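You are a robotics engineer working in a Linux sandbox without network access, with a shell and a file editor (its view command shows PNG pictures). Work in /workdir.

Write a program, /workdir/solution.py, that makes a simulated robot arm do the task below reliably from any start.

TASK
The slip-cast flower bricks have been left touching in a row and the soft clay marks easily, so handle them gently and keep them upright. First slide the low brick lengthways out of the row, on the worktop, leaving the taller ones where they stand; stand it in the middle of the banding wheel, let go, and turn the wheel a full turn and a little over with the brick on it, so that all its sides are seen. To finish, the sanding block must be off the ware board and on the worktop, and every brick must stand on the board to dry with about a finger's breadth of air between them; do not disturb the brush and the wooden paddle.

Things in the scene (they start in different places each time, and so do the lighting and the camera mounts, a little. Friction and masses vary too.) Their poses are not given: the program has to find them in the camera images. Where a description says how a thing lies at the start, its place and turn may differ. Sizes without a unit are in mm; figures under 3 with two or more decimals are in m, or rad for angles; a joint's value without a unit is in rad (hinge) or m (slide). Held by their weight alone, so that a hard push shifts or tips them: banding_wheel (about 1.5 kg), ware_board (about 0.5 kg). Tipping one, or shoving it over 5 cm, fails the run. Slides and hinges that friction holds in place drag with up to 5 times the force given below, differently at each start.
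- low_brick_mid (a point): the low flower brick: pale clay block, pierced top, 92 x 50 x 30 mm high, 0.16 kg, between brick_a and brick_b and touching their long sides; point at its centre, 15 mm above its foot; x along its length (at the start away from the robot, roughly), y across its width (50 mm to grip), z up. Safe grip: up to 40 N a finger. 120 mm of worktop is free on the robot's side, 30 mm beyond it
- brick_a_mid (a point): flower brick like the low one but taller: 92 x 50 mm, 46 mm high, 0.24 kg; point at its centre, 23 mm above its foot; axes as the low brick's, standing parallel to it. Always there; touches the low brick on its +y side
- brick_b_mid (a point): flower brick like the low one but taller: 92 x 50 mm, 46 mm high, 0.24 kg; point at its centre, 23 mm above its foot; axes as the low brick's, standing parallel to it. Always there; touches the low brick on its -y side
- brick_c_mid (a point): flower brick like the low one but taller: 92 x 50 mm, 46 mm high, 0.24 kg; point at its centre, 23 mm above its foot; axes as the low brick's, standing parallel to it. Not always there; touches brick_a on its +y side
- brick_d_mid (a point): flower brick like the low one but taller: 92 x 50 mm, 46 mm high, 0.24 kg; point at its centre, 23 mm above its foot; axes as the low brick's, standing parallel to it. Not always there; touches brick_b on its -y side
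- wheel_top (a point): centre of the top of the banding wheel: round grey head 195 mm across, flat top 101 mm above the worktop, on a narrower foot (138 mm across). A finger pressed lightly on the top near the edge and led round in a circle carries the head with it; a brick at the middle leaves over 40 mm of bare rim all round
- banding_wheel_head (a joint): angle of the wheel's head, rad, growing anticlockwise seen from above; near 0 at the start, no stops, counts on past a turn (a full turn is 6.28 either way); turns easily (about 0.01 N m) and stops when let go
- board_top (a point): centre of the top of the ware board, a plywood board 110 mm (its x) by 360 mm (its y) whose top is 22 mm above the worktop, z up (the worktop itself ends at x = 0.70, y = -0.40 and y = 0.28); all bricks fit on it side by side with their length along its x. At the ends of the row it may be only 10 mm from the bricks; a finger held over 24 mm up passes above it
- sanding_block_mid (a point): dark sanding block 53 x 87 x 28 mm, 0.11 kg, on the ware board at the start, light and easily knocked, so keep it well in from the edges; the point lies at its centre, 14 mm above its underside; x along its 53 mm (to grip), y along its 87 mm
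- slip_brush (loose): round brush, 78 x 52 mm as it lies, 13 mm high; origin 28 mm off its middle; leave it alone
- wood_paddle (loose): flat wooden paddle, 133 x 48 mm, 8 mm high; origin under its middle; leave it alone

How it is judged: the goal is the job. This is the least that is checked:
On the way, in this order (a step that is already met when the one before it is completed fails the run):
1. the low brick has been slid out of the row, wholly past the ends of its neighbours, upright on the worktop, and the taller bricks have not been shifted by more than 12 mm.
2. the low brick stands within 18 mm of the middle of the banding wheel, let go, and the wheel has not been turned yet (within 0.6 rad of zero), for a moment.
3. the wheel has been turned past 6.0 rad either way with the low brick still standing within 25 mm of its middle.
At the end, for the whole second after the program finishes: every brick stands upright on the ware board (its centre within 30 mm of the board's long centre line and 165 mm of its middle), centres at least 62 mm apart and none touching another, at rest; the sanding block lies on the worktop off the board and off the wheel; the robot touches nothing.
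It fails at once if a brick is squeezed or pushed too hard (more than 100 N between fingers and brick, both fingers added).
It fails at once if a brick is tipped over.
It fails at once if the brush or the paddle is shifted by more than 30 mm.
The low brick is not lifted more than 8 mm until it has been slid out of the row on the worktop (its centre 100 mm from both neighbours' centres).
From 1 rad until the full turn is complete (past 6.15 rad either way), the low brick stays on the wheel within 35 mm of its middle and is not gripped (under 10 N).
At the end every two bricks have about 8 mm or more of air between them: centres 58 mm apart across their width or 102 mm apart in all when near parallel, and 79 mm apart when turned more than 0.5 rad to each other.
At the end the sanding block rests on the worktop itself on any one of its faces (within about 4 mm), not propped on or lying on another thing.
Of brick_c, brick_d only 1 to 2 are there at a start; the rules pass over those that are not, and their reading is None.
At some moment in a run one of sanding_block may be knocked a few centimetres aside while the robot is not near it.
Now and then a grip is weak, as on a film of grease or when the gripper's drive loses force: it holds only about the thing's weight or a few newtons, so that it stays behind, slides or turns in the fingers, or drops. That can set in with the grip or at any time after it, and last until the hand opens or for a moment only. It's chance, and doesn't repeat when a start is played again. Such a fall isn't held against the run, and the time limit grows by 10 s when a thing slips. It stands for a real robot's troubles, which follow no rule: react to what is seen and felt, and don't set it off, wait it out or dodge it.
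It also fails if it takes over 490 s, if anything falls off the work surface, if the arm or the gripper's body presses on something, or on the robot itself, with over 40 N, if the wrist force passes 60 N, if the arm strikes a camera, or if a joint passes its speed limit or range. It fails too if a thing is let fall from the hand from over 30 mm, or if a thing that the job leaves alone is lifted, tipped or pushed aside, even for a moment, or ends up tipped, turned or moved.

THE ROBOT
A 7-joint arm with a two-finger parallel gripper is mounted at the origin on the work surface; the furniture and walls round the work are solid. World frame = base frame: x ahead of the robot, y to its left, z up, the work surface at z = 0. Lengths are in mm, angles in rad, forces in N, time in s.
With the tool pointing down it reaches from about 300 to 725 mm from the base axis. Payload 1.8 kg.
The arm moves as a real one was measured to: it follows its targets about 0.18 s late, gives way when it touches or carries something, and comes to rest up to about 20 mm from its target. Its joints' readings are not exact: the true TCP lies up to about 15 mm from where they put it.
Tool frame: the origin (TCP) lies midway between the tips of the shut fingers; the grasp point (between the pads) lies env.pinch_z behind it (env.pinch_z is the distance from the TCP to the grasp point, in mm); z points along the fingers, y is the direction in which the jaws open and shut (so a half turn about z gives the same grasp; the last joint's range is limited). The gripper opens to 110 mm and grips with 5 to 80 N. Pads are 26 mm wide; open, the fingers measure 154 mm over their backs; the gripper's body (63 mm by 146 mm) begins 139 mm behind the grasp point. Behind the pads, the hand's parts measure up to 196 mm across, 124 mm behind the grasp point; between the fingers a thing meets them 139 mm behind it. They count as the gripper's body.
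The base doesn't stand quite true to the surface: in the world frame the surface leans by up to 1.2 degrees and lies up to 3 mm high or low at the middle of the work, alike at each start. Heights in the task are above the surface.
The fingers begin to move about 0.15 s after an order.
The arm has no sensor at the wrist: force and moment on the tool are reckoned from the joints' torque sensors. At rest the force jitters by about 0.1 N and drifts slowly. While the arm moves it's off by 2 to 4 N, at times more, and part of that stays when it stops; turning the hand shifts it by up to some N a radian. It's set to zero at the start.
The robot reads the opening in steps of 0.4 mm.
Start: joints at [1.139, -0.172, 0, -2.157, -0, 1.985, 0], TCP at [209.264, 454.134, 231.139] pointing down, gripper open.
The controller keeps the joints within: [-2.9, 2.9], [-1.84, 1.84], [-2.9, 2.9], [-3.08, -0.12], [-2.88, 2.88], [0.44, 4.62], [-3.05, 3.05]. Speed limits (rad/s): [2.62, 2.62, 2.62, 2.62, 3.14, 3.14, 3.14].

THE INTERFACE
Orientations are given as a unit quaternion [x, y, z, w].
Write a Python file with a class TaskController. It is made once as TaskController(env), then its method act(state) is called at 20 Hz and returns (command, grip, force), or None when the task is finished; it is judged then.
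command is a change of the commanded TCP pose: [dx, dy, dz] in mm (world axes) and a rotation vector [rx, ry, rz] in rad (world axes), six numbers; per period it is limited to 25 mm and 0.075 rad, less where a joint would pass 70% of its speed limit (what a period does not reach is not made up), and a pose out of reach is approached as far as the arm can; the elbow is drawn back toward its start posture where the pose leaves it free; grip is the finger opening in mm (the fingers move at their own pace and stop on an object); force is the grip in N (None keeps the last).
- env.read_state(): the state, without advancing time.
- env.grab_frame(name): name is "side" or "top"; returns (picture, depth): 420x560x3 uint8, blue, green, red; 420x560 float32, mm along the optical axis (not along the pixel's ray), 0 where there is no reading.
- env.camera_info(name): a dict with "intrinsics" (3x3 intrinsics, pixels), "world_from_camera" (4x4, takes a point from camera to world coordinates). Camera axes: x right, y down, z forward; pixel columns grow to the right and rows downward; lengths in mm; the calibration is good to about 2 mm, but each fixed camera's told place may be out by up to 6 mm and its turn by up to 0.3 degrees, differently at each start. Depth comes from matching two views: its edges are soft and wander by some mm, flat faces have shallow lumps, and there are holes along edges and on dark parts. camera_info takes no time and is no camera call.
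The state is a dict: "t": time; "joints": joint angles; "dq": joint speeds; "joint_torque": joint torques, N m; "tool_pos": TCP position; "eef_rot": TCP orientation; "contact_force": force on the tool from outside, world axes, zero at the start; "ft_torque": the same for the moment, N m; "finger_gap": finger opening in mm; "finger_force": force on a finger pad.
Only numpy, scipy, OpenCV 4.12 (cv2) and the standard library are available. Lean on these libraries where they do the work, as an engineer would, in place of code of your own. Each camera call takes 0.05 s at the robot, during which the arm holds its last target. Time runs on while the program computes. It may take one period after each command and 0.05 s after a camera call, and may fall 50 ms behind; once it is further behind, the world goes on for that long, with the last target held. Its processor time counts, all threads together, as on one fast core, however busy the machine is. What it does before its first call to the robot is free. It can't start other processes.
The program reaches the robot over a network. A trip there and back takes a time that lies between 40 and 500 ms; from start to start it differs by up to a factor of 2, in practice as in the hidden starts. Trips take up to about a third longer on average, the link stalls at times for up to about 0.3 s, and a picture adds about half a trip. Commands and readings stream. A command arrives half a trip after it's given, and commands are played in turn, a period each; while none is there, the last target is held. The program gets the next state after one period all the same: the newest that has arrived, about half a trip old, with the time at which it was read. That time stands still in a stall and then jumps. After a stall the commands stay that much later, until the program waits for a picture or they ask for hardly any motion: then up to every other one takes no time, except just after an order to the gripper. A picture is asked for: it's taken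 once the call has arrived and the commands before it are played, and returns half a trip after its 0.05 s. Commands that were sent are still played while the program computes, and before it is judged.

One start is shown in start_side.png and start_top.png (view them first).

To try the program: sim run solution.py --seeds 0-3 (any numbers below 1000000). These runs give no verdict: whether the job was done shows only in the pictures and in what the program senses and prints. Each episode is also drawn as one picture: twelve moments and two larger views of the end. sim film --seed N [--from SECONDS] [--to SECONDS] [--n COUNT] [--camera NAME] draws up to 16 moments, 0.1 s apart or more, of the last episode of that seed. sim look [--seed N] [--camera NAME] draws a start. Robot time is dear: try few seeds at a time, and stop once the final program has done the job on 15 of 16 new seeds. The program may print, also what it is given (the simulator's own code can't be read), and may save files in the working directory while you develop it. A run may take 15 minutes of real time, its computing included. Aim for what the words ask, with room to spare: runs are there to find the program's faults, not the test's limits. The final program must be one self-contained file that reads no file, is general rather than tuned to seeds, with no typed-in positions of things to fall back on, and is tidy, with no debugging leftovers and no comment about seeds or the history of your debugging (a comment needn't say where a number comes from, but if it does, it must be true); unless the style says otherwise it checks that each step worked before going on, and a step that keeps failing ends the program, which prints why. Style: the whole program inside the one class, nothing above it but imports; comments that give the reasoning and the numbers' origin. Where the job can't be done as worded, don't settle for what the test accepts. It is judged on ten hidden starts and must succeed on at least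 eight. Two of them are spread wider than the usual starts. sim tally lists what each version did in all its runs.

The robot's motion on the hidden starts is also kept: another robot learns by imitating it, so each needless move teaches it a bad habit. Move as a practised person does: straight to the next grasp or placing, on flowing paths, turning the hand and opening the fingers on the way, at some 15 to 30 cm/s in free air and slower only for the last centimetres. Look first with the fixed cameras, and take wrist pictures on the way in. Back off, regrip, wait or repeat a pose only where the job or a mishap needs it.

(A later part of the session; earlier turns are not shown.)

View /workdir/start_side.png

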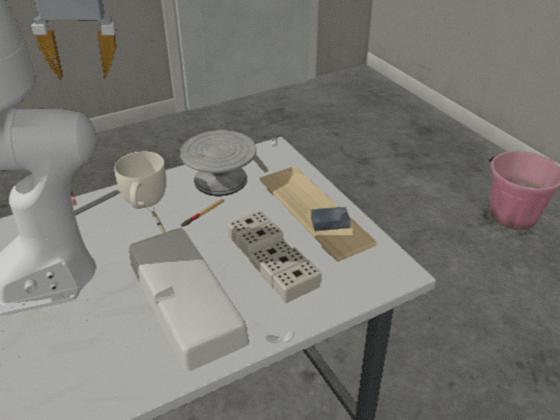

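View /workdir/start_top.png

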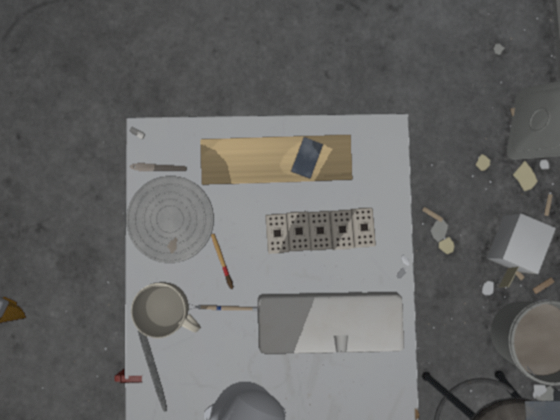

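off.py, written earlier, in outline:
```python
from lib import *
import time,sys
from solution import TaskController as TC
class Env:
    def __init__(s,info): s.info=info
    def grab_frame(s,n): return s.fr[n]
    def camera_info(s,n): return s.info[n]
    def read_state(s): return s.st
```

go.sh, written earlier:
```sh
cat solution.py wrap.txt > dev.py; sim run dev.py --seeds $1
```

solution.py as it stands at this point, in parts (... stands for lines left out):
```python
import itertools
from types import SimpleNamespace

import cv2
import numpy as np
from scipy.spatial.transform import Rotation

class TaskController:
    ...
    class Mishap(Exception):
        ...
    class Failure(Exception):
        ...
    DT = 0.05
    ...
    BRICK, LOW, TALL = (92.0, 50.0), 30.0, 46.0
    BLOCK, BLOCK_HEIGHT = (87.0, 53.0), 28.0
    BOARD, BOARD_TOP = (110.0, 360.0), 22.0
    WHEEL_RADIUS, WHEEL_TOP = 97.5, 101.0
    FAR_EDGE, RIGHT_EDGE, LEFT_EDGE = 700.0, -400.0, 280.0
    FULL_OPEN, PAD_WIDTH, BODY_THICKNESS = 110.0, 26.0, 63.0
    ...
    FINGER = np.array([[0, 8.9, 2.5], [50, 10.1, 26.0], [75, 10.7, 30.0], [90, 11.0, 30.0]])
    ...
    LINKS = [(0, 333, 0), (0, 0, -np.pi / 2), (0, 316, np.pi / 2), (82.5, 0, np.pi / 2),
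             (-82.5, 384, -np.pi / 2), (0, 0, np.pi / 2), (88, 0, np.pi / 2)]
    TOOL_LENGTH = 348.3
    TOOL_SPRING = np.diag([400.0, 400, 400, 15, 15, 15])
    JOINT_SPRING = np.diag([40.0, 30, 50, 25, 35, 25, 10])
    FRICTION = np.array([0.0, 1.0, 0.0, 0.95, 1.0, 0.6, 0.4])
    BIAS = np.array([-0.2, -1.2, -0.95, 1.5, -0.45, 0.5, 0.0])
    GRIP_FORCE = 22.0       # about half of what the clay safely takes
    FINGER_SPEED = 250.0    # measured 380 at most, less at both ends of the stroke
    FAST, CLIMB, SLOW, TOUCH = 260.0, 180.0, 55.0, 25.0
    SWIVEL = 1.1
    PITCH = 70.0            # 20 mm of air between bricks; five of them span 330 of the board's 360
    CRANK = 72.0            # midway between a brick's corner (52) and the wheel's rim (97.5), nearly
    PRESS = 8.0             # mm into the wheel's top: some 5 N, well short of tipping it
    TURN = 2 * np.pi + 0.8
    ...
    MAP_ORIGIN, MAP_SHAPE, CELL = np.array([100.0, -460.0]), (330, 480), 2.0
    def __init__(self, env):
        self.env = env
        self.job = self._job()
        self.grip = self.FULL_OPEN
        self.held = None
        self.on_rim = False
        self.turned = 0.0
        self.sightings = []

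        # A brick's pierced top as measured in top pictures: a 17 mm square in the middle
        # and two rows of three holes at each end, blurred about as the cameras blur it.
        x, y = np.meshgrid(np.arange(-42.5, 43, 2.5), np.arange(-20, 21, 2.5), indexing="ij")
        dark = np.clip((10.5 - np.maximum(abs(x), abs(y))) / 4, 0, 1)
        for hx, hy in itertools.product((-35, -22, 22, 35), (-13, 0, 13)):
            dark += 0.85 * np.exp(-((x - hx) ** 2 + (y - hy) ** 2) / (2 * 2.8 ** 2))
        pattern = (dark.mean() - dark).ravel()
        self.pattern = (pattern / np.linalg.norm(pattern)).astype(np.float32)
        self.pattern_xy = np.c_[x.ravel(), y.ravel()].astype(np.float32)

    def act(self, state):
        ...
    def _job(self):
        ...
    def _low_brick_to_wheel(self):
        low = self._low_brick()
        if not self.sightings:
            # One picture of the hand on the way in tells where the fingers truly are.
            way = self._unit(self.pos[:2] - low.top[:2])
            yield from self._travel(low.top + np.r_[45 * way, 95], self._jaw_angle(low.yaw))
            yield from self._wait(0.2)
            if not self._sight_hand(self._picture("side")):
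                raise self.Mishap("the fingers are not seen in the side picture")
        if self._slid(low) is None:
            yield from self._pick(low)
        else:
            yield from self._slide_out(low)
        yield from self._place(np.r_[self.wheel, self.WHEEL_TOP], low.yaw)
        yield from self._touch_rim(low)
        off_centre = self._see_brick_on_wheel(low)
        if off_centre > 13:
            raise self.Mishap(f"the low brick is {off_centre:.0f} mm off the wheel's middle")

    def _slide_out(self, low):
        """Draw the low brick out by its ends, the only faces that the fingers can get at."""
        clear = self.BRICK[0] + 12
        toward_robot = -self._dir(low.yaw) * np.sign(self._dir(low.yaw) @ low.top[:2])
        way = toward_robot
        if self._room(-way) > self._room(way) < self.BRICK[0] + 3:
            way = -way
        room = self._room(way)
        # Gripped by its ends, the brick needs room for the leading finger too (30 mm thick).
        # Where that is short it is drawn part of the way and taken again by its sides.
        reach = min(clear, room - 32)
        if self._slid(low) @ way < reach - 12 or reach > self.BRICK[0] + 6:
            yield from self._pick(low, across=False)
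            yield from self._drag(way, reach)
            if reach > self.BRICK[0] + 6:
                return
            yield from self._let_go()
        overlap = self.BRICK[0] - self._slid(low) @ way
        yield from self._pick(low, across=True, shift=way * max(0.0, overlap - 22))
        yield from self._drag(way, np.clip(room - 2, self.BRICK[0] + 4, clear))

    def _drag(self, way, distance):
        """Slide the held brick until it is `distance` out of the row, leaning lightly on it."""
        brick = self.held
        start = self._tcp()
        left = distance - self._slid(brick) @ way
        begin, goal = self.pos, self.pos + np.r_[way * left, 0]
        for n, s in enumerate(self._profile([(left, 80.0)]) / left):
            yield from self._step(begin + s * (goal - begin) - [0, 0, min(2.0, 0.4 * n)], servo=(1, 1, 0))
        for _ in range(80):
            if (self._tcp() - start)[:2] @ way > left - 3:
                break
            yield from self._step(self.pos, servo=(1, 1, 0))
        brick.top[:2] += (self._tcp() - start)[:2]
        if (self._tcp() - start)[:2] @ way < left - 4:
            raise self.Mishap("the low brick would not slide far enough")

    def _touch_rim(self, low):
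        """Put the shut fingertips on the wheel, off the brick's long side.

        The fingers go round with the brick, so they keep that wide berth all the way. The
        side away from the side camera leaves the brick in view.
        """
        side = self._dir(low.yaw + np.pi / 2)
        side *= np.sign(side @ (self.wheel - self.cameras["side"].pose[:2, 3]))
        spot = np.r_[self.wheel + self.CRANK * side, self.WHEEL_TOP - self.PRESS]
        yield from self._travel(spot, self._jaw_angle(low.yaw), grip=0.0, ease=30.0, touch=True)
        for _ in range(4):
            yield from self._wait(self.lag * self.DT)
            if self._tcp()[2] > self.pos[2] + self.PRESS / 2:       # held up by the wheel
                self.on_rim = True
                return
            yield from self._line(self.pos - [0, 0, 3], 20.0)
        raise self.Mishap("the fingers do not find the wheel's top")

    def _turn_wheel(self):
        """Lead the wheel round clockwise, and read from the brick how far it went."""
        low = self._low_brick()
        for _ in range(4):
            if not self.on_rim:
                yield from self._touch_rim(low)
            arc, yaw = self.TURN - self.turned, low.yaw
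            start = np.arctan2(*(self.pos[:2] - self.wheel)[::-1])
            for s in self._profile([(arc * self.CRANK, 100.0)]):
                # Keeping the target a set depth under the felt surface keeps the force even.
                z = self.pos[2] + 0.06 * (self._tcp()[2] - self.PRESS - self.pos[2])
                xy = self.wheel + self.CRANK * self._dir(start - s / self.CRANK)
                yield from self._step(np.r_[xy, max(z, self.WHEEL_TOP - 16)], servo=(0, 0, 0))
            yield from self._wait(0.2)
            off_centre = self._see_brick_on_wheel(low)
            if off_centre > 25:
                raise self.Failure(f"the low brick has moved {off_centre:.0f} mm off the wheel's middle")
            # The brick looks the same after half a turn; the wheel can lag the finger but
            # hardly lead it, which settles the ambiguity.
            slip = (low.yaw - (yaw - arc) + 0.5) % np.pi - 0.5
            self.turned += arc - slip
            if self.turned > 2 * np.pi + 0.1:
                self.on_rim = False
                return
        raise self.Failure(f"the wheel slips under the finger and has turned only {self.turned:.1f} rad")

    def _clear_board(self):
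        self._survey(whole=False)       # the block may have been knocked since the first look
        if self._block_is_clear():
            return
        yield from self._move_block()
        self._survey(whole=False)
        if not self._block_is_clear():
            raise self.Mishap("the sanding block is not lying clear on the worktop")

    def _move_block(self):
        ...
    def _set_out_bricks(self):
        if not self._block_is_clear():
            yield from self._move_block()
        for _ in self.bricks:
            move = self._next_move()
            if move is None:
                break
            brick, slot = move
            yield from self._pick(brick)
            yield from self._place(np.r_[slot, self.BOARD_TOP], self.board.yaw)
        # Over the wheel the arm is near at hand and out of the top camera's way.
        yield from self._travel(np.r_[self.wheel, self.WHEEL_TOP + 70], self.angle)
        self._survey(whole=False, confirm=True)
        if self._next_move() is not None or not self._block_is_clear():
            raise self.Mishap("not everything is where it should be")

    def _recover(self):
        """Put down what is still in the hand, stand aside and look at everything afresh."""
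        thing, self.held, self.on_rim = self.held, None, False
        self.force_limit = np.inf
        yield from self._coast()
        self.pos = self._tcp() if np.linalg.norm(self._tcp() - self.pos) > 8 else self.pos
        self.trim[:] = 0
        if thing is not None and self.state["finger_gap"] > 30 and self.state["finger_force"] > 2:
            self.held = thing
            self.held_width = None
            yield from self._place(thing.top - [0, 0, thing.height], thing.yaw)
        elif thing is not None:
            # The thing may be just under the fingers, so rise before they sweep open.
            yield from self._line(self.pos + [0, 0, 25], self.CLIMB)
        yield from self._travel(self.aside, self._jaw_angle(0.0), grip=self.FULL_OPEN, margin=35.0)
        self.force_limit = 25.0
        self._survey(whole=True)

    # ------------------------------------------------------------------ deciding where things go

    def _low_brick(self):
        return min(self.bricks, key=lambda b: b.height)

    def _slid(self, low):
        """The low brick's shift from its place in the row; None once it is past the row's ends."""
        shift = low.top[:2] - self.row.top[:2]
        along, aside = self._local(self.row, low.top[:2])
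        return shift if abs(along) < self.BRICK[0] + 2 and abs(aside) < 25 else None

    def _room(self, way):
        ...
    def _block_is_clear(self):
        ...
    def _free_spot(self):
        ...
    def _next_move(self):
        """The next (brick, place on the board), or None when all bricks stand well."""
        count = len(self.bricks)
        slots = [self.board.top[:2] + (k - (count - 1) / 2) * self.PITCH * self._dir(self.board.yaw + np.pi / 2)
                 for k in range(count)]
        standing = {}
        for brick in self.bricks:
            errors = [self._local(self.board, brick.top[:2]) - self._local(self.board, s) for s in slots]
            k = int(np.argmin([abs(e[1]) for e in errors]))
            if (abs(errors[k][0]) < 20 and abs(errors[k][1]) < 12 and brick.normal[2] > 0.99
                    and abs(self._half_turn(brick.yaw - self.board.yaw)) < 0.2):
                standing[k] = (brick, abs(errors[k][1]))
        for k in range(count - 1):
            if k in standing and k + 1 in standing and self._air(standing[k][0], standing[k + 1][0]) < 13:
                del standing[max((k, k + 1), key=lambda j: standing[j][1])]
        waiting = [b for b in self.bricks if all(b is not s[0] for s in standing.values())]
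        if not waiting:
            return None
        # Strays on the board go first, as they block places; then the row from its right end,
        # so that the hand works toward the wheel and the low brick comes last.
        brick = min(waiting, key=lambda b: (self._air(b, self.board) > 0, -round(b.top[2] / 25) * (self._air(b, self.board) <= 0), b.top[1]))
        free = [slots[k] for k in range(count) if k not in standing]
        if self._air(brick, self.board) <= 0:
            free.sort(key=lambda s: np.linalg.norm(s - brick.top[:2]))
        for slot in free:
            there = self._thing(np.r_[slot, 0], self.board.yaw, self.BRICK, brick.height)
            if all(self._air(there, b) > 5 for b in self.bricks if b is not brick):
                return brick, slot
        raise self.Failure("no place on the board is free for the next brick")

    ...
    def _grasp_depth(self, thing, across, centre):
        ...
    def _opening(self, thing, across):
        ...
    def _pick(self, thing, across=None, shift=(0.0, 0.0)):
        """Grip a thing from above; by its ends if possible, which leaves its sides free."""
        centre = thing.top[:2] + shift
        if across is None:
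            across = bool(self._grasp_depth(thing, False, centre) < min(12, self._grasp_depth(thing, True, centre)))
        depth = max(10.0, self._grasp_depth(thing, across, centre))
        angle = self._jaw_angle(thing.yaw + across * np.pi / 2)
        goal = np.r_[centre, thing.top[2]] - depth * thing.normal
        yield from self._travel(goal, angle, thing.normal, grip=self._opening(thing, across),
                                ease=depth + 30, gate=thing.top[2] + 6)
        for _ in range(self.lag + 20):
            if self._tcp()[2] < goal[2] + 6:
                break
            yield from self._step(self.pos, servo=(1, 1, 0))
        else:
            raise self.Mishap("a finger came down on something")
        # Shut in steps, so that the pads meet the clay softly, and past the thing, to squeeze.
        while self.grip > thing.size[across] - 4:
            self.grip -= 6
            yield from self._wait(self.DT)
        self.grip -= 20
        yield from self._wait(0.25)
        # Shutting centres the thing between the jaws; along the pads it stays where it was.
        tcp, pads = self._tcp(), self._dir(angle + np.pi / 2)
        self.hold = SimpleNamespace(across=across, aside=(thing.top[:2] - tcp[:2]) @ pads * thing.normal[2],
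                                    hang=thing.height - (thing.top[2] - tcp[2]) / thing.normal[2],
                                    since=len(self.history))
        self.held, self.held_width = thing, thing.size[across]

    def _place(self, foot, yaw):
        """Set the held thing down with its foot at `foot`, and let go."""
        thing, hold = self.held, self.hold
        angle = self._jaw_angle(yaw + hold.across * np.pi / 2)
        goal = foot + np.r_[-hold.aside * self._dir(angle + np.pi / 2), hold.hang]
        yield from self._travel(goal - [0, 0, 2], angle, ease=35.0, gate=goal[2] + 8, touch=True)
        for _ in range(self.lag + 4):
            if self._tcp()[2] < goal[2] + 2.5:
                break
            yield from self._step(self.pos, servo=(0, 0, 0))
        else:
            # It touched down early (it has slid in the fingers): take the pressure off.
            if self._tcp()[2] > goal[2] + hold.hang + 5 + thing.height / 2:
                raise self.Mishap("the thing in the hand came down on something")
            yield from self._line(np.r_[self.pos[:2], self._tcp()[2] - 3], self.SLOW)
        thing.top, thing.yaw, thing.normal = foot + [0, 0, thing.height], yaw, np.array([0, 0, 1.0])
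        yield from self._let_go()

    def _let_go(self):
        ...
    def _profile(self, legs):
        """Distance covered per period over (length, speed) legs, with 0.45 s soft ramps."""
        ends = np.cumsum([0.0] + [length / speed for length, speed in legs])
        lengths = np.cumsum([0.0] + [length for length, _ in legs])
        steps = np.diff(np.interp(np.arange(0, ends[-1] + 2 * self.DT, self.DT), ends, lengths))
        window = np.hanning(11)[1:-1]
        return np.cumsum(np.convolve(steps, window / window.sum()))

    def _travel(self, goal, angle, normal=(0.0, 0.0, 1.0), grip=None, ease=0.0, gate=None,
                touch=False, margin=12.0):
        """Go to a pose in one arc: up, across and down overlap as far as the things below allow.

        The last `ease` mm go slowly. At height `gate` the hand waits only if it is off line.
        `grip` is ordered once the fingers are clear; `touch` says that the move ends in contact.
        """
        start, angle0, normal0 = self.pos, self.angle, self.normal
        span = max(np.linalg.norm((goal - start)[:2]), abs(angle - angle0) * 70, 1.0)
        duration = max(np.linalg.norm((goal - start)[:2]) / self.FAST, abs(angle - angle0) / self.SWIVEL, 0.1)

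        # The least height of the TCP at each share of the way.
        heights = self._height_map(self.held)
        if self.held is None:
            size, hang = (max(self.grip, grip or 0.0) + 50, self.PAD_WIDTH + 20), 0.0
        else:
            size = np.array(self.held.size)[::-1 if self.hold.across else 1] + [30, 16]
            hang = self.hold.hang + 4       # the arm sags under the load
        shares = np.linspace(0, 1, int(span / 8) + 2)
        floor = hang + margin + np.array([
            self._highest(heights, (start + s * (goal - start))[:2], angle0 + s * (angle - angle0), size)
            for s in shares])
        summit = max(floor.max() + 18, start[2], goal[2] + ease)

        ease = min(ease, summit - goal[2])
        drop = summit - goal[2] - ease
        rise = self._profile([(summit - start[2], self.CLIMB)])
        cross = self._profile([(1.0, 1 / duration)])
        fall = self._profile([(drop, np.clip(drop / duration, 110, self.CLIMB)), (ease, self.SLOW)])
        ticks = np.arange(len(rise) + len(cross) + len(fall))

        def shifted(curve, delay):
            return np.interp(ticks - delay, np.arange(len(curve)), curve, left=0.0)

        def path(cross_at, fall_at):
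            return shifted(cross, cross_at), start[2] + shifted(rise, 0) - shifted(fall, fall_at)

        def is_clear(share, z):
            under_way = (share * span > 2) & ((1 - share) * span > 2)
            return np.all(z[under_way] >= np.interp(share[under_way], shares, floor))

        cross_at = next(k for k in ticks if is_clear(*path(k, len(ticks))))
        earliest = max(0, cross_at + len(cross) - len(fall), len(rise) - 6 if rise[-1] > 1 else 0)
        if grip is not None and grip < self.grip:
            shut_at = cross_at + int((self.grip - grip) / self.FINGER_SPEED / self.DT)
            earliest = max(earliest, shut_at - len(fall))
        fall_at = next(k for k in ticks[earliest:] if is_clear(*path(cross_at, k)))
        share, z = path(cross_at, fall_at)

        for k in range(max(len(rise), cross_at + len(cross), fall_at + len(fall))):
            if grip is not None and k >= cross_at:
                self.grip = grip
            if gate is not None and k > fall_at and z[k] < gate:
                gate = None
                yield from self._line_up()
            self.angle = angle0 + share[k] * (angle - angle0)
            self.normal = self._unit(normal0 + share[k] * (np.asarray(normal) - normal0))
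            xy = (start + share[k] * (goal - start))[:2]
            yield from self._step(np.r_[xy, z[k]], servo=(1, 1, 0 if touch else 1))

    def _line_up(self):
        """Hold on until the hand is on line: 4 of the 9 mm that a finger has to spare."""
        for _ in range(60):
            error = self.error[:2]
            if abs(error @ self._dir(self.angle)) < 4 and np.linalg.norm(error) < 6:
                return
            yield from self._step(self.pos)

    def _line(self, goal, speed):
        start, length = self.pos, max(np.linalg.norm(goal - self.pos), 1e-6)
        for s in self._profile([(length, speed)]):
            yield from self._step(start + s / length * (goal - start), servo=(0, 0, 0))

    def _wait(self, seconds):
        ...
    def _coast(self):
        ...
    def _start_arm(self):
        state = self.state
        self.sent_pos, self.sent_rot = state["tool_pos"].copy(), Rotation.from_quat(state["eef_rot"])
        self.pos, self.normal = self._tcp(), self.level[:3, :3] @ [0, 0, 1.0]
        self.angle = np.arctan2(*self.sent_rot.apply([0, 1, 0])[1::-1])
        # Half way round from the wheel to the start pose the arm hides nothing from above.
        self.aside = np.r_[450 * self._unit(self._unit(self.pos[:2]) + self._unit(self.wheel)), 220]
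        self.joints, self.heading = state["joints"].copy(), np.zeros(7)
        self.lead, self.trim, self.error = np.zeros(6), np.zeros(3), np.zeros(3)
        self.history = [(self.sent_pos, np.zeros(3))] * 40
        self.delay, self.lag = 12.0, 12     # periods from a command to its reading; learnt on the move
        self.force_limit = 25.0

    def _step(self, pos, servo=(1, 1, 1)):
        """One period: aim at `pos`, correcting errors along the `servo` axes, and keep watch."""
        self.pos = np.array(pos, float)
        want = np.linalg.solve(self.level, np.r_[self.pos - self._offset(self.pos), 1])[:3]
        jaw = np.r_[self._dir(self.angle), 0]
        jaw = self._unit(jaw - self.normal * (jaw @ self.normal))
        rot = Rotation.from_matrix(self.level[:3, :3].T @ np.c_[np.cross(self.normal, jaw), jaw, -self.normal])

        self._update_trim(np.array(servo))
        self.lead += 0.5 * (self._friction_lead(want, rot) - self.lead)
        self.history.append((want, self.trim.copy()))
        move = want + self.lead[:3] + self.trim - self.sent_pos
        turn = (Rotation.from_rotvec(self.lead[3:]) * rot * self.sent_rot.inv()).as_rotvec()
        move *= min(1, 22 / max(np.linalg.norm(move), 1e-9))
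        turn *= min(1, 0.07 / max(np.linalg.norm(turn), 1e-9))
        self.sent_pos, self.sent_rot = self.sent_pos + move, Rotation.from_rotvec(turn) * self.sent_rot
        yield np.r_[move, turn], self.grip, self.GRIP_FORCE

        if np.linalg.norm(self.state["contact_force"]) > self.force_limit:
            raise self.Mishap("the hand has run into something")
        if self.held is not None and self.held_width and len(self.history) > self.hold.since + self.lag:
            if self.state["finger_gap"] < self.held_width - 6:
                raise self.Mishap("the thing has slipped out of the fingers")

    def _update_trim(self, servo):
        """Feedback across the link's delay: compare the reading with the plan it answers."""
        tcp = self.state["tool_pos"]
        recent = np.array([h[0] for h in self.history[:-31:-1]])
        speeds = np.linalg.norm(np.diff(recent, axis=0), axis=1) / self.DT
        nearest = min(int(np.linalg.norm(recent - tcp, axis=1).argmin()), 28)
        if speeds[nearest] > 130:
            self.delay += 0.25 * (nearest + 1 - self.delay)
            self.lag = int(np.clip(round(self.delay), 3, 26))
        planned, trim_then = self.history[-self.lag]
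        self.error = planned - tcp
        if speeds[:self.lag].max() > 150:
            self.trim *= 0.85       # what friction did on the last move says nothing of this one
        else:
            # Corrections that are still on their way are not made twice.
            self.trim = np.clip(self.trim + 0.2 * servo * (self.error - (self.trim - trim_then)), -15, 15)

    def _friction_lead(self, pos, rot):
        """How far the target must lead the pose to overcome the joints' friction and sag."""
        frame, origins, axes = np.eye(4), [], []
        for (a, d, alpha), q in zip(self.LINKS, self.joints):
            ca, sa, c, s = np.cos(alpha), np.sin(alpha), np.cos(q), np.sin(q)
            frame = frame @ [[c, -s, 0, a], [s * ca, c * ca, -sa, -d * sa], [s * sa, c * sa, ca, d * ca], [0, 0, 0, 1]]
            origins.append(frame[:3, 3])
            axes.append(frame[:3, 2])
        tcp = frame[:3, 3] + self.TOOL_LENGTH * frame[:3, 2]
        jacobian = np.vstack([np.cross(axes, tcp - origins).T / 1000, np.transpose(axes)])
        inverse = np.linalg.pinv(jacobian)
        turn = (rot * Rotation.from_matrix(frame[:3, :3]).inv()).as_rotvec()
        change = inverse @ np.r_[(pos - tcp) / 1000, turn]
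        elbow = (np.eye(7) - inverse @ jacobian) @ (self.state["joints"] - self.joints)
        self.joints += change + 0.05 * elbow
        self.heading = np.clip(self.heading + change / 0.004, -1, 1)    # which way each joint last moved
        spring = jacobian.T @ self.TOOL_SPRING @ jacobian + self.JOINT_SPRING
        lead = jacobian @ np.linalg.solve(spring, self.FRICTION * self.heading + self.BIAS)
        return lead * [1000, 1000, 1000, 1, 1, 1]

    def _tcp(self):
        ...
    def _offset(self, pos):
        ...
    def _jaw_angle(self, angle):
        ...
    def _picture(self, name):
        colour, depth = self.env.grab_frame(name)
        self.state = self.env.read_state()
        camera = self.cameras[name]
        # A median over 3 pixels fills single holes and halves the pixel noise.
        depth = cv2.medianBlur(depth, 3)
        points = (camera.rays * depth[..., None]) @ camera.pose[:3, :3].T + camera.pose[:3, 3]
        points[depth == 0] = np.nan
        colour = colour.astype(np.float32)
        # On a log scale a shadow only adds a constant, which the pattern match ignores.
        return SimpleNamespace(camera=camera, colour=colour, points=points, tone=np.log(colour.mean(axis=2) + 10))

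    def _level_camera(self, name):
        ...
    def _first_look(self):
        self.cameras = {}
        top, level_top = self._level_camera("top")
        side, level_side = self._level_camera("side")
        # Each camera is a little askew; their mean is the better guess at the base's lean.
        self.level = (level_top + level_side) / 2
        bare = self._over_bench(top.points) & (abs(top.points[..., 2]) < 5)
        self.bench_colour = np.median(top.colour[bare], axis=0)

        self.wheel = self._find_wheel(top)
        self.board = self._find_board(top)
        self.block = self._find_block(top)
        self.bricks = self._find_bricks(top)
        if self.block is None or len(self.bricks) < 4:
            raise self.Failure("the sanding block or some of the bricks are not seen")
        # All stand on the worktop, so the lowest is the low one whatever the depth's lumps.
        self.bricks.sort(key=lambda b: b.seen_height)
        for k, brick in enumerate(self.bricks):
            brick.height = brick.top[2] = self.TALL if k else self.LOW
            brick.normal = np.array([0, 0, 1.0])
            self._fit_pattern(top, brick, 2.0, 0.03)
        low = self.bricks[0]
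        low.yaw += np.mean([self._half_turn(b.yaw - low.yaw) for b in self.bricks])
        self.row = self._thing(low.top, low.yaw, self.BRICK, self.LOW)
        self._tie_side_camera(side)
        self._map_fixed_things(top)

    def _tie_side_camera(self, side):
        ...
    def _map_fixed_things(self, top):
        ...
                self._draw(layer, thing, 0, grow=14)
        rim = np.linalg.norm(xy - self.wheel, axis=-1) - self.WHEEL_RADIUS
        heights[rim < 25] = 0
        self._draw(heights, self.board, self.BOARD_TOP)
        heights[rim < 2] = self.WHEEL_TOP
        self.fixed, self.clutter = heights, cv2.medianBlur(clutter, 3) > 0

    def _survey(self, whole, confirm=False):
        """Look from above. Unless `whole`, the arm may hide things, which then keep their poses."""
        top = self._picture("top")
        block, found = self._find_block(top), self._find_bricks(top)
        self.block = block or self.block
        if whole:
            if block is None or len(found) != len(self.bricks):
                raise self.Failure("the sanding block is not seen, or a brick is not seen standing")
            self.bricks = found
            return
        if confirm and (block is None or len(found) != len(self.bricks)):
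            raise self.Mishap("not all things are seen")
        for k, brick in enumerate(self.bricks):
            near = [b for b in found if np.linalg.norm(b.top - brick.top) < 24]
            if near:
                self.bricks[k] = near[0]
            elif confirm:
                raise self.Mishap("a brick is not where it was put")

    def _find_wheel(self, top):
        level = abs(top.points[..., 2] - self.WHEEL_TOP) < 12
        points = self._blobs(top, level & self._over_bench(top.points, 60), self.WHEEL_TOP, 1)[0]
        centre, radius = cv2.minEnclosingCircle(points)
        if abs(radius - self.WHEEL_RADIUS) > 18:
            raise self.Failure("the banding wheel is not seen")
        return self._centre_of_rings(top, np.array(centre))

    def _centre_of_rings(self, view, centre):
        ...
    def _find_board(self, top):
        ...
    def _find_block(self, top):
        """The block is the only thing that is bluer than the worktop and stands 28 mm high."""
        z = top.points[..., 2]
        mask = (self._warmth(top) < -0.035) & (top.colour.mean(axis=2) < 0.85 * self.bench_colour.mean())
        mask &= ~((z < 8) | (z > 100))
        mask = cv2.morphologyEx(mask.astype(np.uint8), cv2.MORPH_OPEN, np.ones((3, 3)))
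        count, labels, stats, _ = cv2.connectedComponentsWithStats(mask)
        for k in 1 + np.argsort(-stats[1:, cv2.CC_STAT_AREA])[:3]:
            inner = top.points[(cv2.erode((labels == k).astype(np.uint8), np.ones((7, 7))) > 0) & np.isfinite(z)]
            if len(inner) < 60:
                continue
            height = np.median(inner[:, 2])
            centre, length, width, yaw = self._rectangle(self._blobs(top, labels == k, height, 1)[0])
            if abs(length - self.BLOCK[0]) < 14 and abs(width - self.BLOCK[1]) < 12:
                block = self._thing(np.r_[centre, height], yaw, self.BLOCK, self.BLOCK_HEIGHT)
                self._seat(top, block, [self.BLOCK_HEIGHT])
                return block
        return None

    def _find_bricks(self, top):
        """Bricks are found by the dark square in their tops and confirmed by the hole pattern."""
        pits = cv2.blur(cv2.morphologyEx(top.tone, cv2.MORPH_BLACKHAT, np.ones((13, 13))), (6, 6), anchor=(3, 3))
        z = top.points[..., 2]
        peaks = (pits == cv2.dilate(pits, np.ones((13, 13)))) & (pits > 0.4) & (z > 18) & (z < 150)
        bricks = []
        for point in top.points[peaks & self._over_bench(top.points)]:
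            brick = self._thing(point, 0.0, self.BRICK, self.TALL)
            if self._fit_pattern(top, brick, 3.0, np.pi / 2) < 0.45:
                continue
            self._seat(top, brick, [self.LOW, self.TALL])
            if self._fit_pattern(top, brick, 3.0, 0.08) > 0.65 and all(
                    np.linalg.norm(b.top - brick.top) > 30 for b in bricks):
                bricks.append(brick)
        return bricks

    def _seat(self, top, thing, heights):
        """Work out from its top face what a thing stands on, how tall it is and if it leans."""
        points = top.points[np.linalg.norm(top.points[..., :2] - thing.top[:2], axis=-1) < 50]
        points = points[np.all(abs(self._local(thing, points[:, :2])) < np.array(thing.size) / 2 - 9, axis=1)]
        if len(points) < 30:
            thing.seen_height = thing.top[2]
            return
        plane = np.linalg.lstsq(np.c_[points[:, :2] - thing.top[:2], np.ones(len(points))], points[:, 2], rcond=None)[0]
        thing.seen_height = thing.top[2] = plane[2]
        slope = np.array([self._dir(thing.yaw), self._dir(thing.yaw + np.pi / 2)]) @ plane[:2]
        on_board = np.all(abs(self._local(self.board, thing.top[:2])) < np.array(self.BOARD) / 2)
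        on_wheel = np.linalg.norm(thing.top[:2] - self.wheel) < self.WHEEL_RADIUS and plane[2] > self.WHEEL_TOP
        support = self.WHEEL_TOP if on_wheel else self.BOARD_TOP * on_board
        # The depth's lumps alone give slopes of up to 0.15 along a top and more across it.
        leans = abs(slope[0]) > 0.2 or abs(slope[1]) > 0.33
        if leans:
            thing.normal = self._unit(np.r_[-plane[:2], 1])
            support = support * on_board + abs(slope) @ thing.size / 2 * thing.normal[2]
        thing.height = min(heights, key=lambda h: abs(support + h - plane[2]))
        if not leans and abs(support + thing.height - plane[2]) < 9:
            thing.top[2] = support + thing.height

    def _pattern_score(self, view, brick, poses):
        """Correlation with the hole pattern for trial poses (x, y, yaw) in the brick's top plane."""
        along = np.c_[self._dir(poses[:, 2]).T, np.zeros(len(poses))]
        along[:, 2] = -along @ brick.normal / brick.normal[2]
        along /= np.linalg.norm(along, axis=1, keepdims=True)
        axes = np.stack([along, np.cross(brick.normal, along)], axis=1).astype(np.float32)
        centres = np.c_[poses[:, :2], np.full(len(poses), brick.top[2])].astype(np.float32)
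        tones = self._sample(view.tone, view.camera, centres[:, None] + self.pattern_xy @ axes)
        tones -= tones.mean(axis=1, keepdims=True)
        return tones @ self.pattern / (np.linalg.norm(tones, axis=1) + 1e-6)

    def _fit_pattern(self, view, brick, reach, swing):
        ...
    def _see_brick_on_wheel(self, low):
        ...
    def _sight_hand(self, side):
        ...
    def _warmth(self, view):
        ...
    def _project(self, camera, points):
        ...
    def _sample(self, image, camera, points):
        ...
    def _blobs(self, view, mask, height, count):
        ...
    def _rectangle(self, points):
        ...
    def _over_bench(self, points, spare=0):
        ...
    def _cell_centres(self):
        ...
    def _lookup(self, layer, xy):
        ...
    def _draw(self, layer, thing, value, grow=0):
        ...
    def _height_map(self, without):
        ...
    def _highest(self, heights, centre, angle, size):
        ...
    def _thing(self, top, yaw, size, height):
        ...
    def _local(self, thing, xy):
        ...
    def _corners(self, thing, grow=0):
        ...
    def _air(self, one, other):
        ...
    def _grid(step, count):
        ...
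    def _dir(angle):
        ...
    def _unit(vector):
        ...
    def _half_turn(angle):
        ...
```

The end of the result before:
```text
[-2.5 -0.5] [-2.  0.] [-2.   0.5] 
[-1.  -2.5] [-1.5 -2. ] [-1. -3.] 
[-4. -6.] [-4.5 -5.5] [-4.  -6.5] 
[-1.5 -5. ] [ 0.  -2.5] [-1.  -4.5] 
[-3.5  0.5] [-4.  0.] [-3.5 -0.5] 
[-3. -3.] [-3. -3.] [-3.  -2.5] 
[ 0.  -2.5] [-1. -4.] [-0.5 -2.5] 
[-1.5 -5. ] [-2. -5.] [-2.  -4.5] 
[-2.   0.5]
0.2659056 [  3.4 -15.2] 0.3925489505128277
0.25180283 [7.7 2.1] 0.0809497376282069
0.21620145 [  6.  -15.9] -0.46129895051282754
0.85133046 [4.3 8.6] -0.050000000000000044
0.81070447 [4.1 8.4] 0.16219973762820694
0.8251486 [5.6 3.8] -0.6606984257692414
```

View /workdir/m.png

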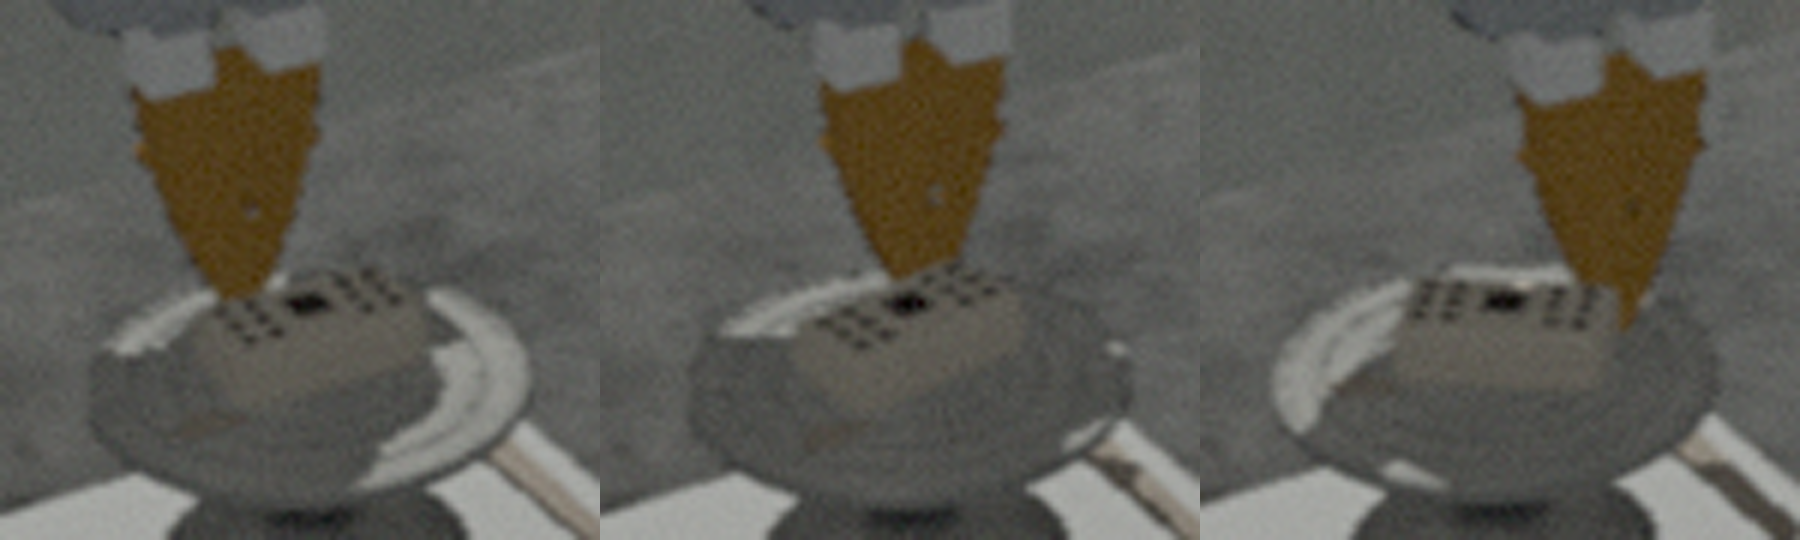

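```bash
cd /workdir; cat > ed.py <<'E'
s=open('solution.py').read()
def rep(a,b):
    global s
    assert s.count(a)==1,(s.count(a),a)
    s=s.replace(a,b)
def body(start,end,new):
    global s
    i=s.index(start);j=s.index(end,i);s=s[:i]+new+s[j:]
def save(): open('solution.py','w').write(s)
E
python3 - <<'E'
from ed import *
rep("if off_centre > 13:","if off_centre > 14:")
rep('''        yield from self._drag(way, np.clip(room - 2, self.BRICK[0] + 4, clear))
''','''        yield from self._drag(way, np.clip(room - 2, self.BRICK[0] + 4, clear))
        # A weak grip on its sides would leave the brick behind unfelt, so look before lifting.
        if not self._find_again(self._picture("side"), low) or self._slid(low) is not None:
            raise self.Mishap("the low brick has not come all the way out")
''')
rep('''            start = np.arctan2(*(self.pos[:2] - self.wheel)[::-1])
''','''            start = np.arctan2(*(self.pos[:2] - self.wheel)[::-1])
''')
rep('''                xy = self.wheel + self.CRANK * self._dir(start - s / self.CRANK)
                yield from self._step(np.r_[xy, max(z, self.WHEEL_TOP - 16)], servo=(0, 0, 0))
''','''                xy = self.wheel + self.CRANK * self._dir(start - s / self.CRANK)
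                self.trim *= 0.85
                yield from self._step(np.r_[xy, max(z, self.WHEEL_TOP - 20)])
''')
rep("grip=0.0, ease=30.0, touch=True)","grip=0.0, ease=30.0, touch=self.PRESS + 6)")
rep('''        for _ in range(4):
            yield from self._wait(self.lag * self.DT)
            if self._tcp()[2] > self.pos[2] + self.PRESS / 2:       # held up by the wheel
                self.on_rim = True
                return
            yield from self._line(self.pos - [0, 0, 3], 20.0)
        raise self.Mishap("the fingers do not find the wheel's top")
''','''        yield from self._wait(0.2)
''')
rep('''        off_centre = self._see_brick_on_wheel(low)
        if off_centre > 14:
            raise self.Mishap(f"the low brick is {off_centre:.0f} mm off the wheel's middle")
''','''        off_centre = self._see_brick_on_wheel(low)
        if off_centre > 14:
            raise self.Mishap(f"the low brick is {off_centre:.0f} mm off the wheel's middle")
''')
rep('''touch=self.PRESS + 6)
        yield from self._wait(0.2)
''','''touch=self.PRESS + 6)
        yield from self._wait(0.2)
        self.on_rim = True
''')
rep('''        self._survey(whole=False)       # the block may have been knocked since the first look
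''','''        self._check_from_above()        # the block may have been knocked since the first look
''')
rep('''        self._survey(whole=False)
        if not self._block''','''        self._check_from_above()
        if not self._block''')
rep('''        self._survey(whole=False, confirm=True)
        if self._next_move()''','''        if not self._check_from_above() or self._next_move()''')
body("    def _recover","    # ------------------------------------------------------------------ deciding",'''    def _recover(self):
        """Put down what is still in the hand and find out how things stand."""
        thing, self.held, self.on_rim = self.held, None, False
        self.watchful = False
        yield from self._coast()
        if np.linalg.norm(self._tcp() - self.pos) > 8:      # stop pushing on whatever was met
            self.trim[:] = 0
            yield from self._line(self._tcp(), self.SLOW)
        if thing is not None and self.state["finger_gap"] > thing.size[self.hold.across] - 10:
            self.held, foot = thing, thing.top - [0, 0, thing.height]
            if np.linalg.norm(self._tcp() - foot - [0, 0, self.hold.hang]) < 25 and self.pos[2] < foot[2] + self.hold.hang + 4:
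                yield from self._let_go()
            else:
                yield from self._place(foot, thing.yaw)
        elif thing is not None and thing is not self.block:
            # A brick that only stayed behind can be taken again from here.
            if self._find_again(self._picture("side"), thing):
                yield from self._line(np.r_[self.pos[:2], max(self.pos[2], thing.top[2] + 25)], self.CLIMB)
                self.watchful = True
                return
        yield from self._travel(self.aside, self._jaw_angle(0.0), grip=self.FULL_OPEN, margin=40.0)
        self.watchful = True
        self._survey()

''')
rep('''        brick = min(waiting, key=lambda b: (self._air(b, self.board) > 0, -round(b.top[2] / 25) * (self._air(b, self.board) <= 0), b.top[1]))
        free = [slots[k] for k in range(count) if k not in standing]
        if self._air(brick, self.board) <= 0:
            free.sort(key=lambda s: np.linalg.norm(s - brick.top[:2]))
''','''        strays = [b for b in waiting if self._air(b, self.board) <= 0]
        free = [slots[k] for k in range(count) if k not in standing]
        if strays:
            brick = max(strays, key=lambda b: b.top[2] - b.height)
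            free.sort(key=lambda s: np.linalg.norm(s - brick.top[:2]))
        else:
            brick = min(waiting, key=lambda b: (b.top[2] > self.WHEEL_TOP, b.top[1]))
''')
rep("ease=depth + 30, gate=thing.top[2] + 6)","ease=depth + 30, gate=thing.top[2] + 5)")
rep('''            yield from self._step(self.pos, servo=(1, 1, 0))
        else:
            raise self.Mishap("a finger''','''            yield from self._step(self.pos, servo=True)
        else:
            raise self.Mishap("a finger''')
rep("        self.held, self.held_width = thing, thing.size[across]\n","        self.held = thing\n")
rep("angle, ease=35.0, gate=goal[2] + 8, touch=True)","angle, ease=35.0, touch=12.0, gate=goal[2] + 4)")
rep("if self._tcp()[2] > goal[2] + hold.hang + 5 + thing.height / 2:","if self.watchful and self._tcp()[2] > goal[2] + thing.height - hold.hang:")
rep("with 0.45 s soft ramps","with soft ramps of half a second")
rep("np.hanning(11)[1:-1]","np.hanning(14)[1:-1]")
rep('''grip=None, ease=0.0, gate=None,
                touch=False, margin=12.0):''','''grip=None, ease=0.0, touch=0.0,
                gate=None, margin=12.0):''')
rep('''        The last `ease` mm go slowly. At height `gate` the hand waits only if it is off line.
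        `grip` is ordered once the fingers are clear; `touch` says that the move ends in contact.
''','''        The last `ease` mm go slowly, and the last `touch` mm of those slower still. At height
        `gate` the hand waits if it is off line. `grip` is ordered once the fingers are clear.
''')
rep('''        fall = self._profile([(drop, np.clip(drop / duration, 110, self.CLIMB)), (ease, self.SLOW)])
''','''        fall = self._profile([(drop, np.clip(drop / duration, 110, self.CLIMB)),
                              (ease - touch, self.SLOW), (touch, self.TOUCH)])
''')
body("        earliest = max(0","    def _line(self",'''        clear_at = int(np.argmax(start[2] + rise >= floor[0]))
        # A move that ends on something is over its goal for the last 0.8 s, to settle there.
        earliest = max(0, cross_at + len(cross) + (16 if ease else 0) - len(fall),
                       len(rise) - 8 if rise[-1] > 1 else 0)
        fall_at = next(k for k in ticks[earliest:] if is_clear(*path(cross_at, k)))
        share, z = path(cross_at, fall_at)

        for k in range(max(len(rise), cross_at + len(cross), fall_at + len(fall))):
            if grip is not None and k >= clear_at + 2:
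                self.grip = grip
            if gate is not None and k > fall_at and z[k] < gate:
                gate = None
                yield from self._line_up()
            self.angle = angle0 + share[k] * (angle - angle0)
            self.normal = self._unit(normal0 + share[k] * (np.asarray(normal) - normal0))
            xy = (start + share[k] * (goal - start))[:2]
            yield from self._step(np.r_[xy, z[k]], servo=True)

    def _line_up(self):
        """Hold on until the hand is on line: within 5 of the 9 mm that a finger has to spare."""
        for _ in range(60):
            # Count on half of the correction that is on its way; friction may swallow the rest.
            error = self.error - 0.5 * (self.trim - self.history[-self.lag][1])
            if np.linalg.norm(error[:2]) < 5 or self.error[2] < -8:     # or it is touching already
                return
            yield from self._step(self.pos, servo=True)

''')
import ed
ed.s=ed.s.replace(", servo=(0, 0, 0))",")").replace("servo=(1, 1, 0)","servo=True")
rep("ticks = np.arange(len(rise) + len(cross) + len(fall))","ticks = np.arange(len(rise) + len(cross) + len(fall) + 20)")
rep("self.force_limit = 25.0\n\n    def _step(self, pos, servo=(1, 1, 1)):","self.watchful, self.pushing = True, 0\n\n    def _step(self, pos, servo=False):")
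rep("correcting errors along the `servo` axes, and keep watch","with feedback on x and y if `servo`, and keep watch")
rep("self._update_trim(np.array(servo))","self._update_trim(servo)")
body("        if np.linalg.norm(self.state[\"contact_force\"])","    def _update_trim",'''        self.pushing = self.pushing + 1 if np.linalg.norm(self.state["contact_force"]) > 18 else 0
        if self.watchful and self.pushing > 2:
            raise self.Mishap("the hand has run into something")
        if self.watchful and self.held is not None and len(self.history) > self.hold.since + self.lag:
            if self.state["finger_gap"] < self.held.size[self.hold.across] - 10:
                raise self.Mishap("the thing has slipped out of the fingers")

''')
body("        if speeds[:self.lag].max() > 150:","    def _friction_lead",'''        if speeds[:self.lag + 2].max() > 130:
            self.trim *= 0.85       # what friction did on the last move says nothing of this one
        elif servo:
            # Corrections that are still on their way are not made twice.
            self.trim[:2] = np.clip(self.trim + 0.2 * (self.error - (self.trim - trim_then)), -15, 15)[:2]

''')
rep("np.clip(round(self.delay), 3, 26)","np.clip(round(self.delay), 3, 26)")
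rep('''        lead = jacobian @ np.linalg.solve(spring, self.FRICTION * self.heading + self.BIAS)
''','''        weight = 2.0 * (self.held is not None)      # N, about a brick's
        lead = jacobian @ np.linalg.solve(spring, self.FRICTION * self.heading + self.BIAS + weight * jacobian[2])
''')
rep("hang = self.hold.hang + 4       # the arm sags under the load","hang = self.hold.hang + 4       # in case it has slid down a little")
rep('''        self.state = self.env.read_state()
''','''        self.state = self.env.read_state()
        self.history += self.history[-1:] * 30      # the arm has caught up with its commands meanwhile
''')
rep('''        self.sightings = []
''','''        self.sightings = []
        self.history = []
''')
body("        # All stand on the worktop, so the lowest","        low = self.bricks[0]\n",'')
rep('''        self.bricks = self._find_bricks(top)
        if self.block''','''        self.bricks = self._find_bricks(top)
        if self.block''')
body("    def _survey(","    def _find_wheel",'''    def _survey(self):
        """With the arm aside, find the block and all bricks afresh."""
        top = self._picture("top")
        block, bricks = self._find_block(top), self._find_bricks(top)
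        if block is None or len(bricks) != len(self.bricks):
            raise self.Failure("the sanding block is not seen, or a brick is not seen standing")
        self.block, self.bricks = block, bricks

    def _check_from_above(self):
        """Update the things that the arm does not hide; tells whether that was all of them."""
        top = self._picture("top")
        block = self._find_block(top)
        self.block = block or self.block
        return all([self._find_again(top, brick) for brick in self.bricks]) and block is not None

    def _find_again(self, view, brick):
        """Update a brick's pose if it is seen near where it should be, and at that height."""
        seen = copy.deepcopy(brick)
        if self._fit_pattern(view, seen, 12.0, 0.24) < 0.62 or abs(self._top_plane(view, seen)[2] - seen.top[2]) > 9:
            return False
        brick.top, brick.yaw = seen.top, seen.yaw
        return True

''')
rep("import itertools","import copy\nimport itertools")
rep('''                self._seat(top, block, [self.BLOCK_HEIGHT])
''','''                self._seat(top, block)
''')
body("        bricks = []\n        for point","    def _pattern_score",'''        bricks = []
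        for point in top.points[peaks & self._over_bench(top.points)]:
            brick = self._thing(point, 0.0, self.BRICK, self.TALL)
            if self._fit_pattern(top, brick, 3.0, np.pi / 2) < 0.45:
                continue
            self._seat(top, brick)
            if self._fit_pattern(top, brick, 3.0, 0.08) > 0.62 and all(
                    np.linalg.norm(b.top - brick.top) > 30 for b in bricks):
                bricks.append(brick)
        # There is one low brick: the one that stands least high above what is under it.
        bricks.sort(key=lambda b: b.seen_height)
        for low in bricks[:1]:
            low.height = self.LOW
            self._seat(top, low)
            self._fit_pattern(top, low, 3.0, 0.08)
        return bricks

    def _top_plane(self, view, thing):
        """Slopes along x and y, and height at the middle, of a thing's top face in the depth picture."""
        points = view.points[np.all(abs(view.points[..., :2] - thing.top[:2]) < 45, axis=-1)]
        points = points[np.all(abs(self._local(thing, points[:, :2])) < np.array(thing.size) / 2 - 9, axis=1)
                        & (abs(points[:, 2] - thing.top[2]) < 35)]
        if len(points) < 30:
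            return np.array([0, 0, np.inf])
        return np.linalg.lstsq(np.c_[points[:, :2] - thing.top[:2], np.ones(len(points))], points[:, 2], rcond=None)[0]

    def _seat(self, top, thing):
        """Work out what a thing stands on and if it leans; heights that are known beat the depth's."""
        plane = self._top_plane(top, thing)
        z = plane[2] if np.isfinite(plane[2]) else thing.top[2]
        slope = abs(self._local(thing, thing.top[:2] + plane[:2]))
        on_board = np.all(abs(self._local(self.board, thing.top[:2])) < np.array(self.BOARD) / 2)
        on_wheel = np.linalg.norm(thing.top[:2] - self.wheel) < self.WHEEL_RADIUS and z > self.WHEEL_TOP
        support = self.WHEEL_TOP if on_wheel else self.BOARD_TOP * on_board
        # The depth's lumps alone can look like a slope, so it takes some more evidence: the
        # thing is too high for what is under it, or it lies over the board's edge.
        propped = z > support + thing.height + 6 or (not on_board and self._air(thing, self.board) < 0)
        leans = propped and not on_wheel and (slope[0] > 0.15 or slope[1] > 0.25)
        thing.normal = self._unit(np.r_[-plane[:2] * leans, 1])
        thing.seen_height = z - support - leans * (slope @ thing.size) / 2 * thing.normal[2]
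        thing.top[2] = z if leans or abs(support + thing.height - z) > 9 else support + thing.height

''')
save()
s=open('wrap.txt').read()
s=s.replace("def _survey(s,*a,**k):","def _check_from_above(s,*a,**k):").replace("try: super()._survey(*a,**k)","try: return super()._check_from_above(*a,**k)")
s+='''    def _survey(s):
        super()._survey(); s.say('SURVEY',*[(b.top,round(b.yaw,2),b.height,b.normal[2].round(2)) for b in s.bricks+[s.block]])
    def _find_again(s,v,b):
        r=super()._find_again(v,b)
        if v.camera is s.cameras['side']: s.say('again',r,b.top)
        return r
'''
open('wrap.txt','w').write(s)
E
python3 - <<'E'
import os;os.chdir('/workdir')
from off import *
for d in load():
    e,c=mk({n:d[n][2] for n in('top','side')},{n:d[n+'_info'] for n in('top','side')},d['st']);print([b.top[2] for b in c.bricks+[c.block]],c._check_from_above(),[c._find_again(c._picture('side'),b) for b in c.bricks])
E
sh go.sh 4-5
```

```text
[np.float64(30.0), np.float64(46.0), np.float64(46.0), np.float64(46.0), np.float64(50.0)] True [True, True, True, True]
[np.float64(30.0), np.float64(46.0), np.float64(46.0), np.float64(46.0), np.float64(50.0)] True [True, True, True, True]
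[np.float64(30.0), np.float64(46.0), np.float64(46.0), np.float64(46.0), np.float64(46.0), np.float64(50.0)] True [True, True, True, True, True]
[np.float64(30.0), np.float64(46.0), np.float64(46.0), np.float64(46.0), np.float64(46.0), np.float64(50.0)] True [True, True, True, True, True]
[np.float64(30.0), np.float64(46.0), np.float64(46.0), np.float64(46.0), np.float64(50.0)] True [True, True, True, True]
[np.float64(30.0), np.float64(46.0), np.float64(46.0), np.float64(46.0), np.float64(46.0), np.float64(50.0)] True [True, True, True, True, True]
[np.float64(30.0), np.float64(46.0), np.float64(46.0), np.float64(46.0), np.float64(50.0)] True [True, True, True, True]
[np.float64(30.0), np.float64(46.0), np.float64(46.0), np.float64(46.0), np.float64(46.0), np.float64(50.0)] True [True, True, True, True, True]
seed 4: ran (44.21 s, 0.95 s of it while the program computed)
  peaks (forces smoothed over 0.04 s; joint_speed as a share of its limit): {'wrist_N': 1.81, 'joint_speed': 0.3}
  printed:
    6 s: the fingers are not seen in the side picture
    14 s: the fingers are not seen in the side picture
    22 s: the fingers are not seen in the side picture
    30 s: the fingers are not seen in the side picture
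    38 s: the fingers are not seen in the side picture
    Stopped at 42 s: the step failed 5 times, at last because the fingers are not seen in the side picture
    data/r_38580.pkl pitch [49.5 50.  50. ] along [-153.1 -144.7 -140.4 -134.5] z [46. 46. 30. 46.] yaw [-12.4 -12.4 -12.4 -12.4] block [ 616.3 -139.3   50. ]
seed 5: ran (113.46 s, 1.36 s of it while the program computed)
  peaks (forces smoothed over 0.04 s; joint_speed as a share of its limit): {'wrist_N': 10.65, 'joint_speed': 0.48}
  printed:
    20 s: the low brick would not slide far enough
    91 s: the thing has slipped out of the fingers
    Done at 112 s: wheel turned 7.03 rad, 5 bricks on the board
    data/r_35966.pkl pitch [70.2 66.5 71.  70.3] along [-0.  -0.4 -2.3 -1.4 -2.9] z [68. 68. 68. 68. 52.] yaw [ 0.   0.6 -0.6 -2.5  0. ] block [ 481.3 -292.6   28. ]
seed 4 drawn, picture: /workdir/pics/film_13_4.png
seed 5 drawn, picture: /workdir/pics/film_13_5.png
2 run
```

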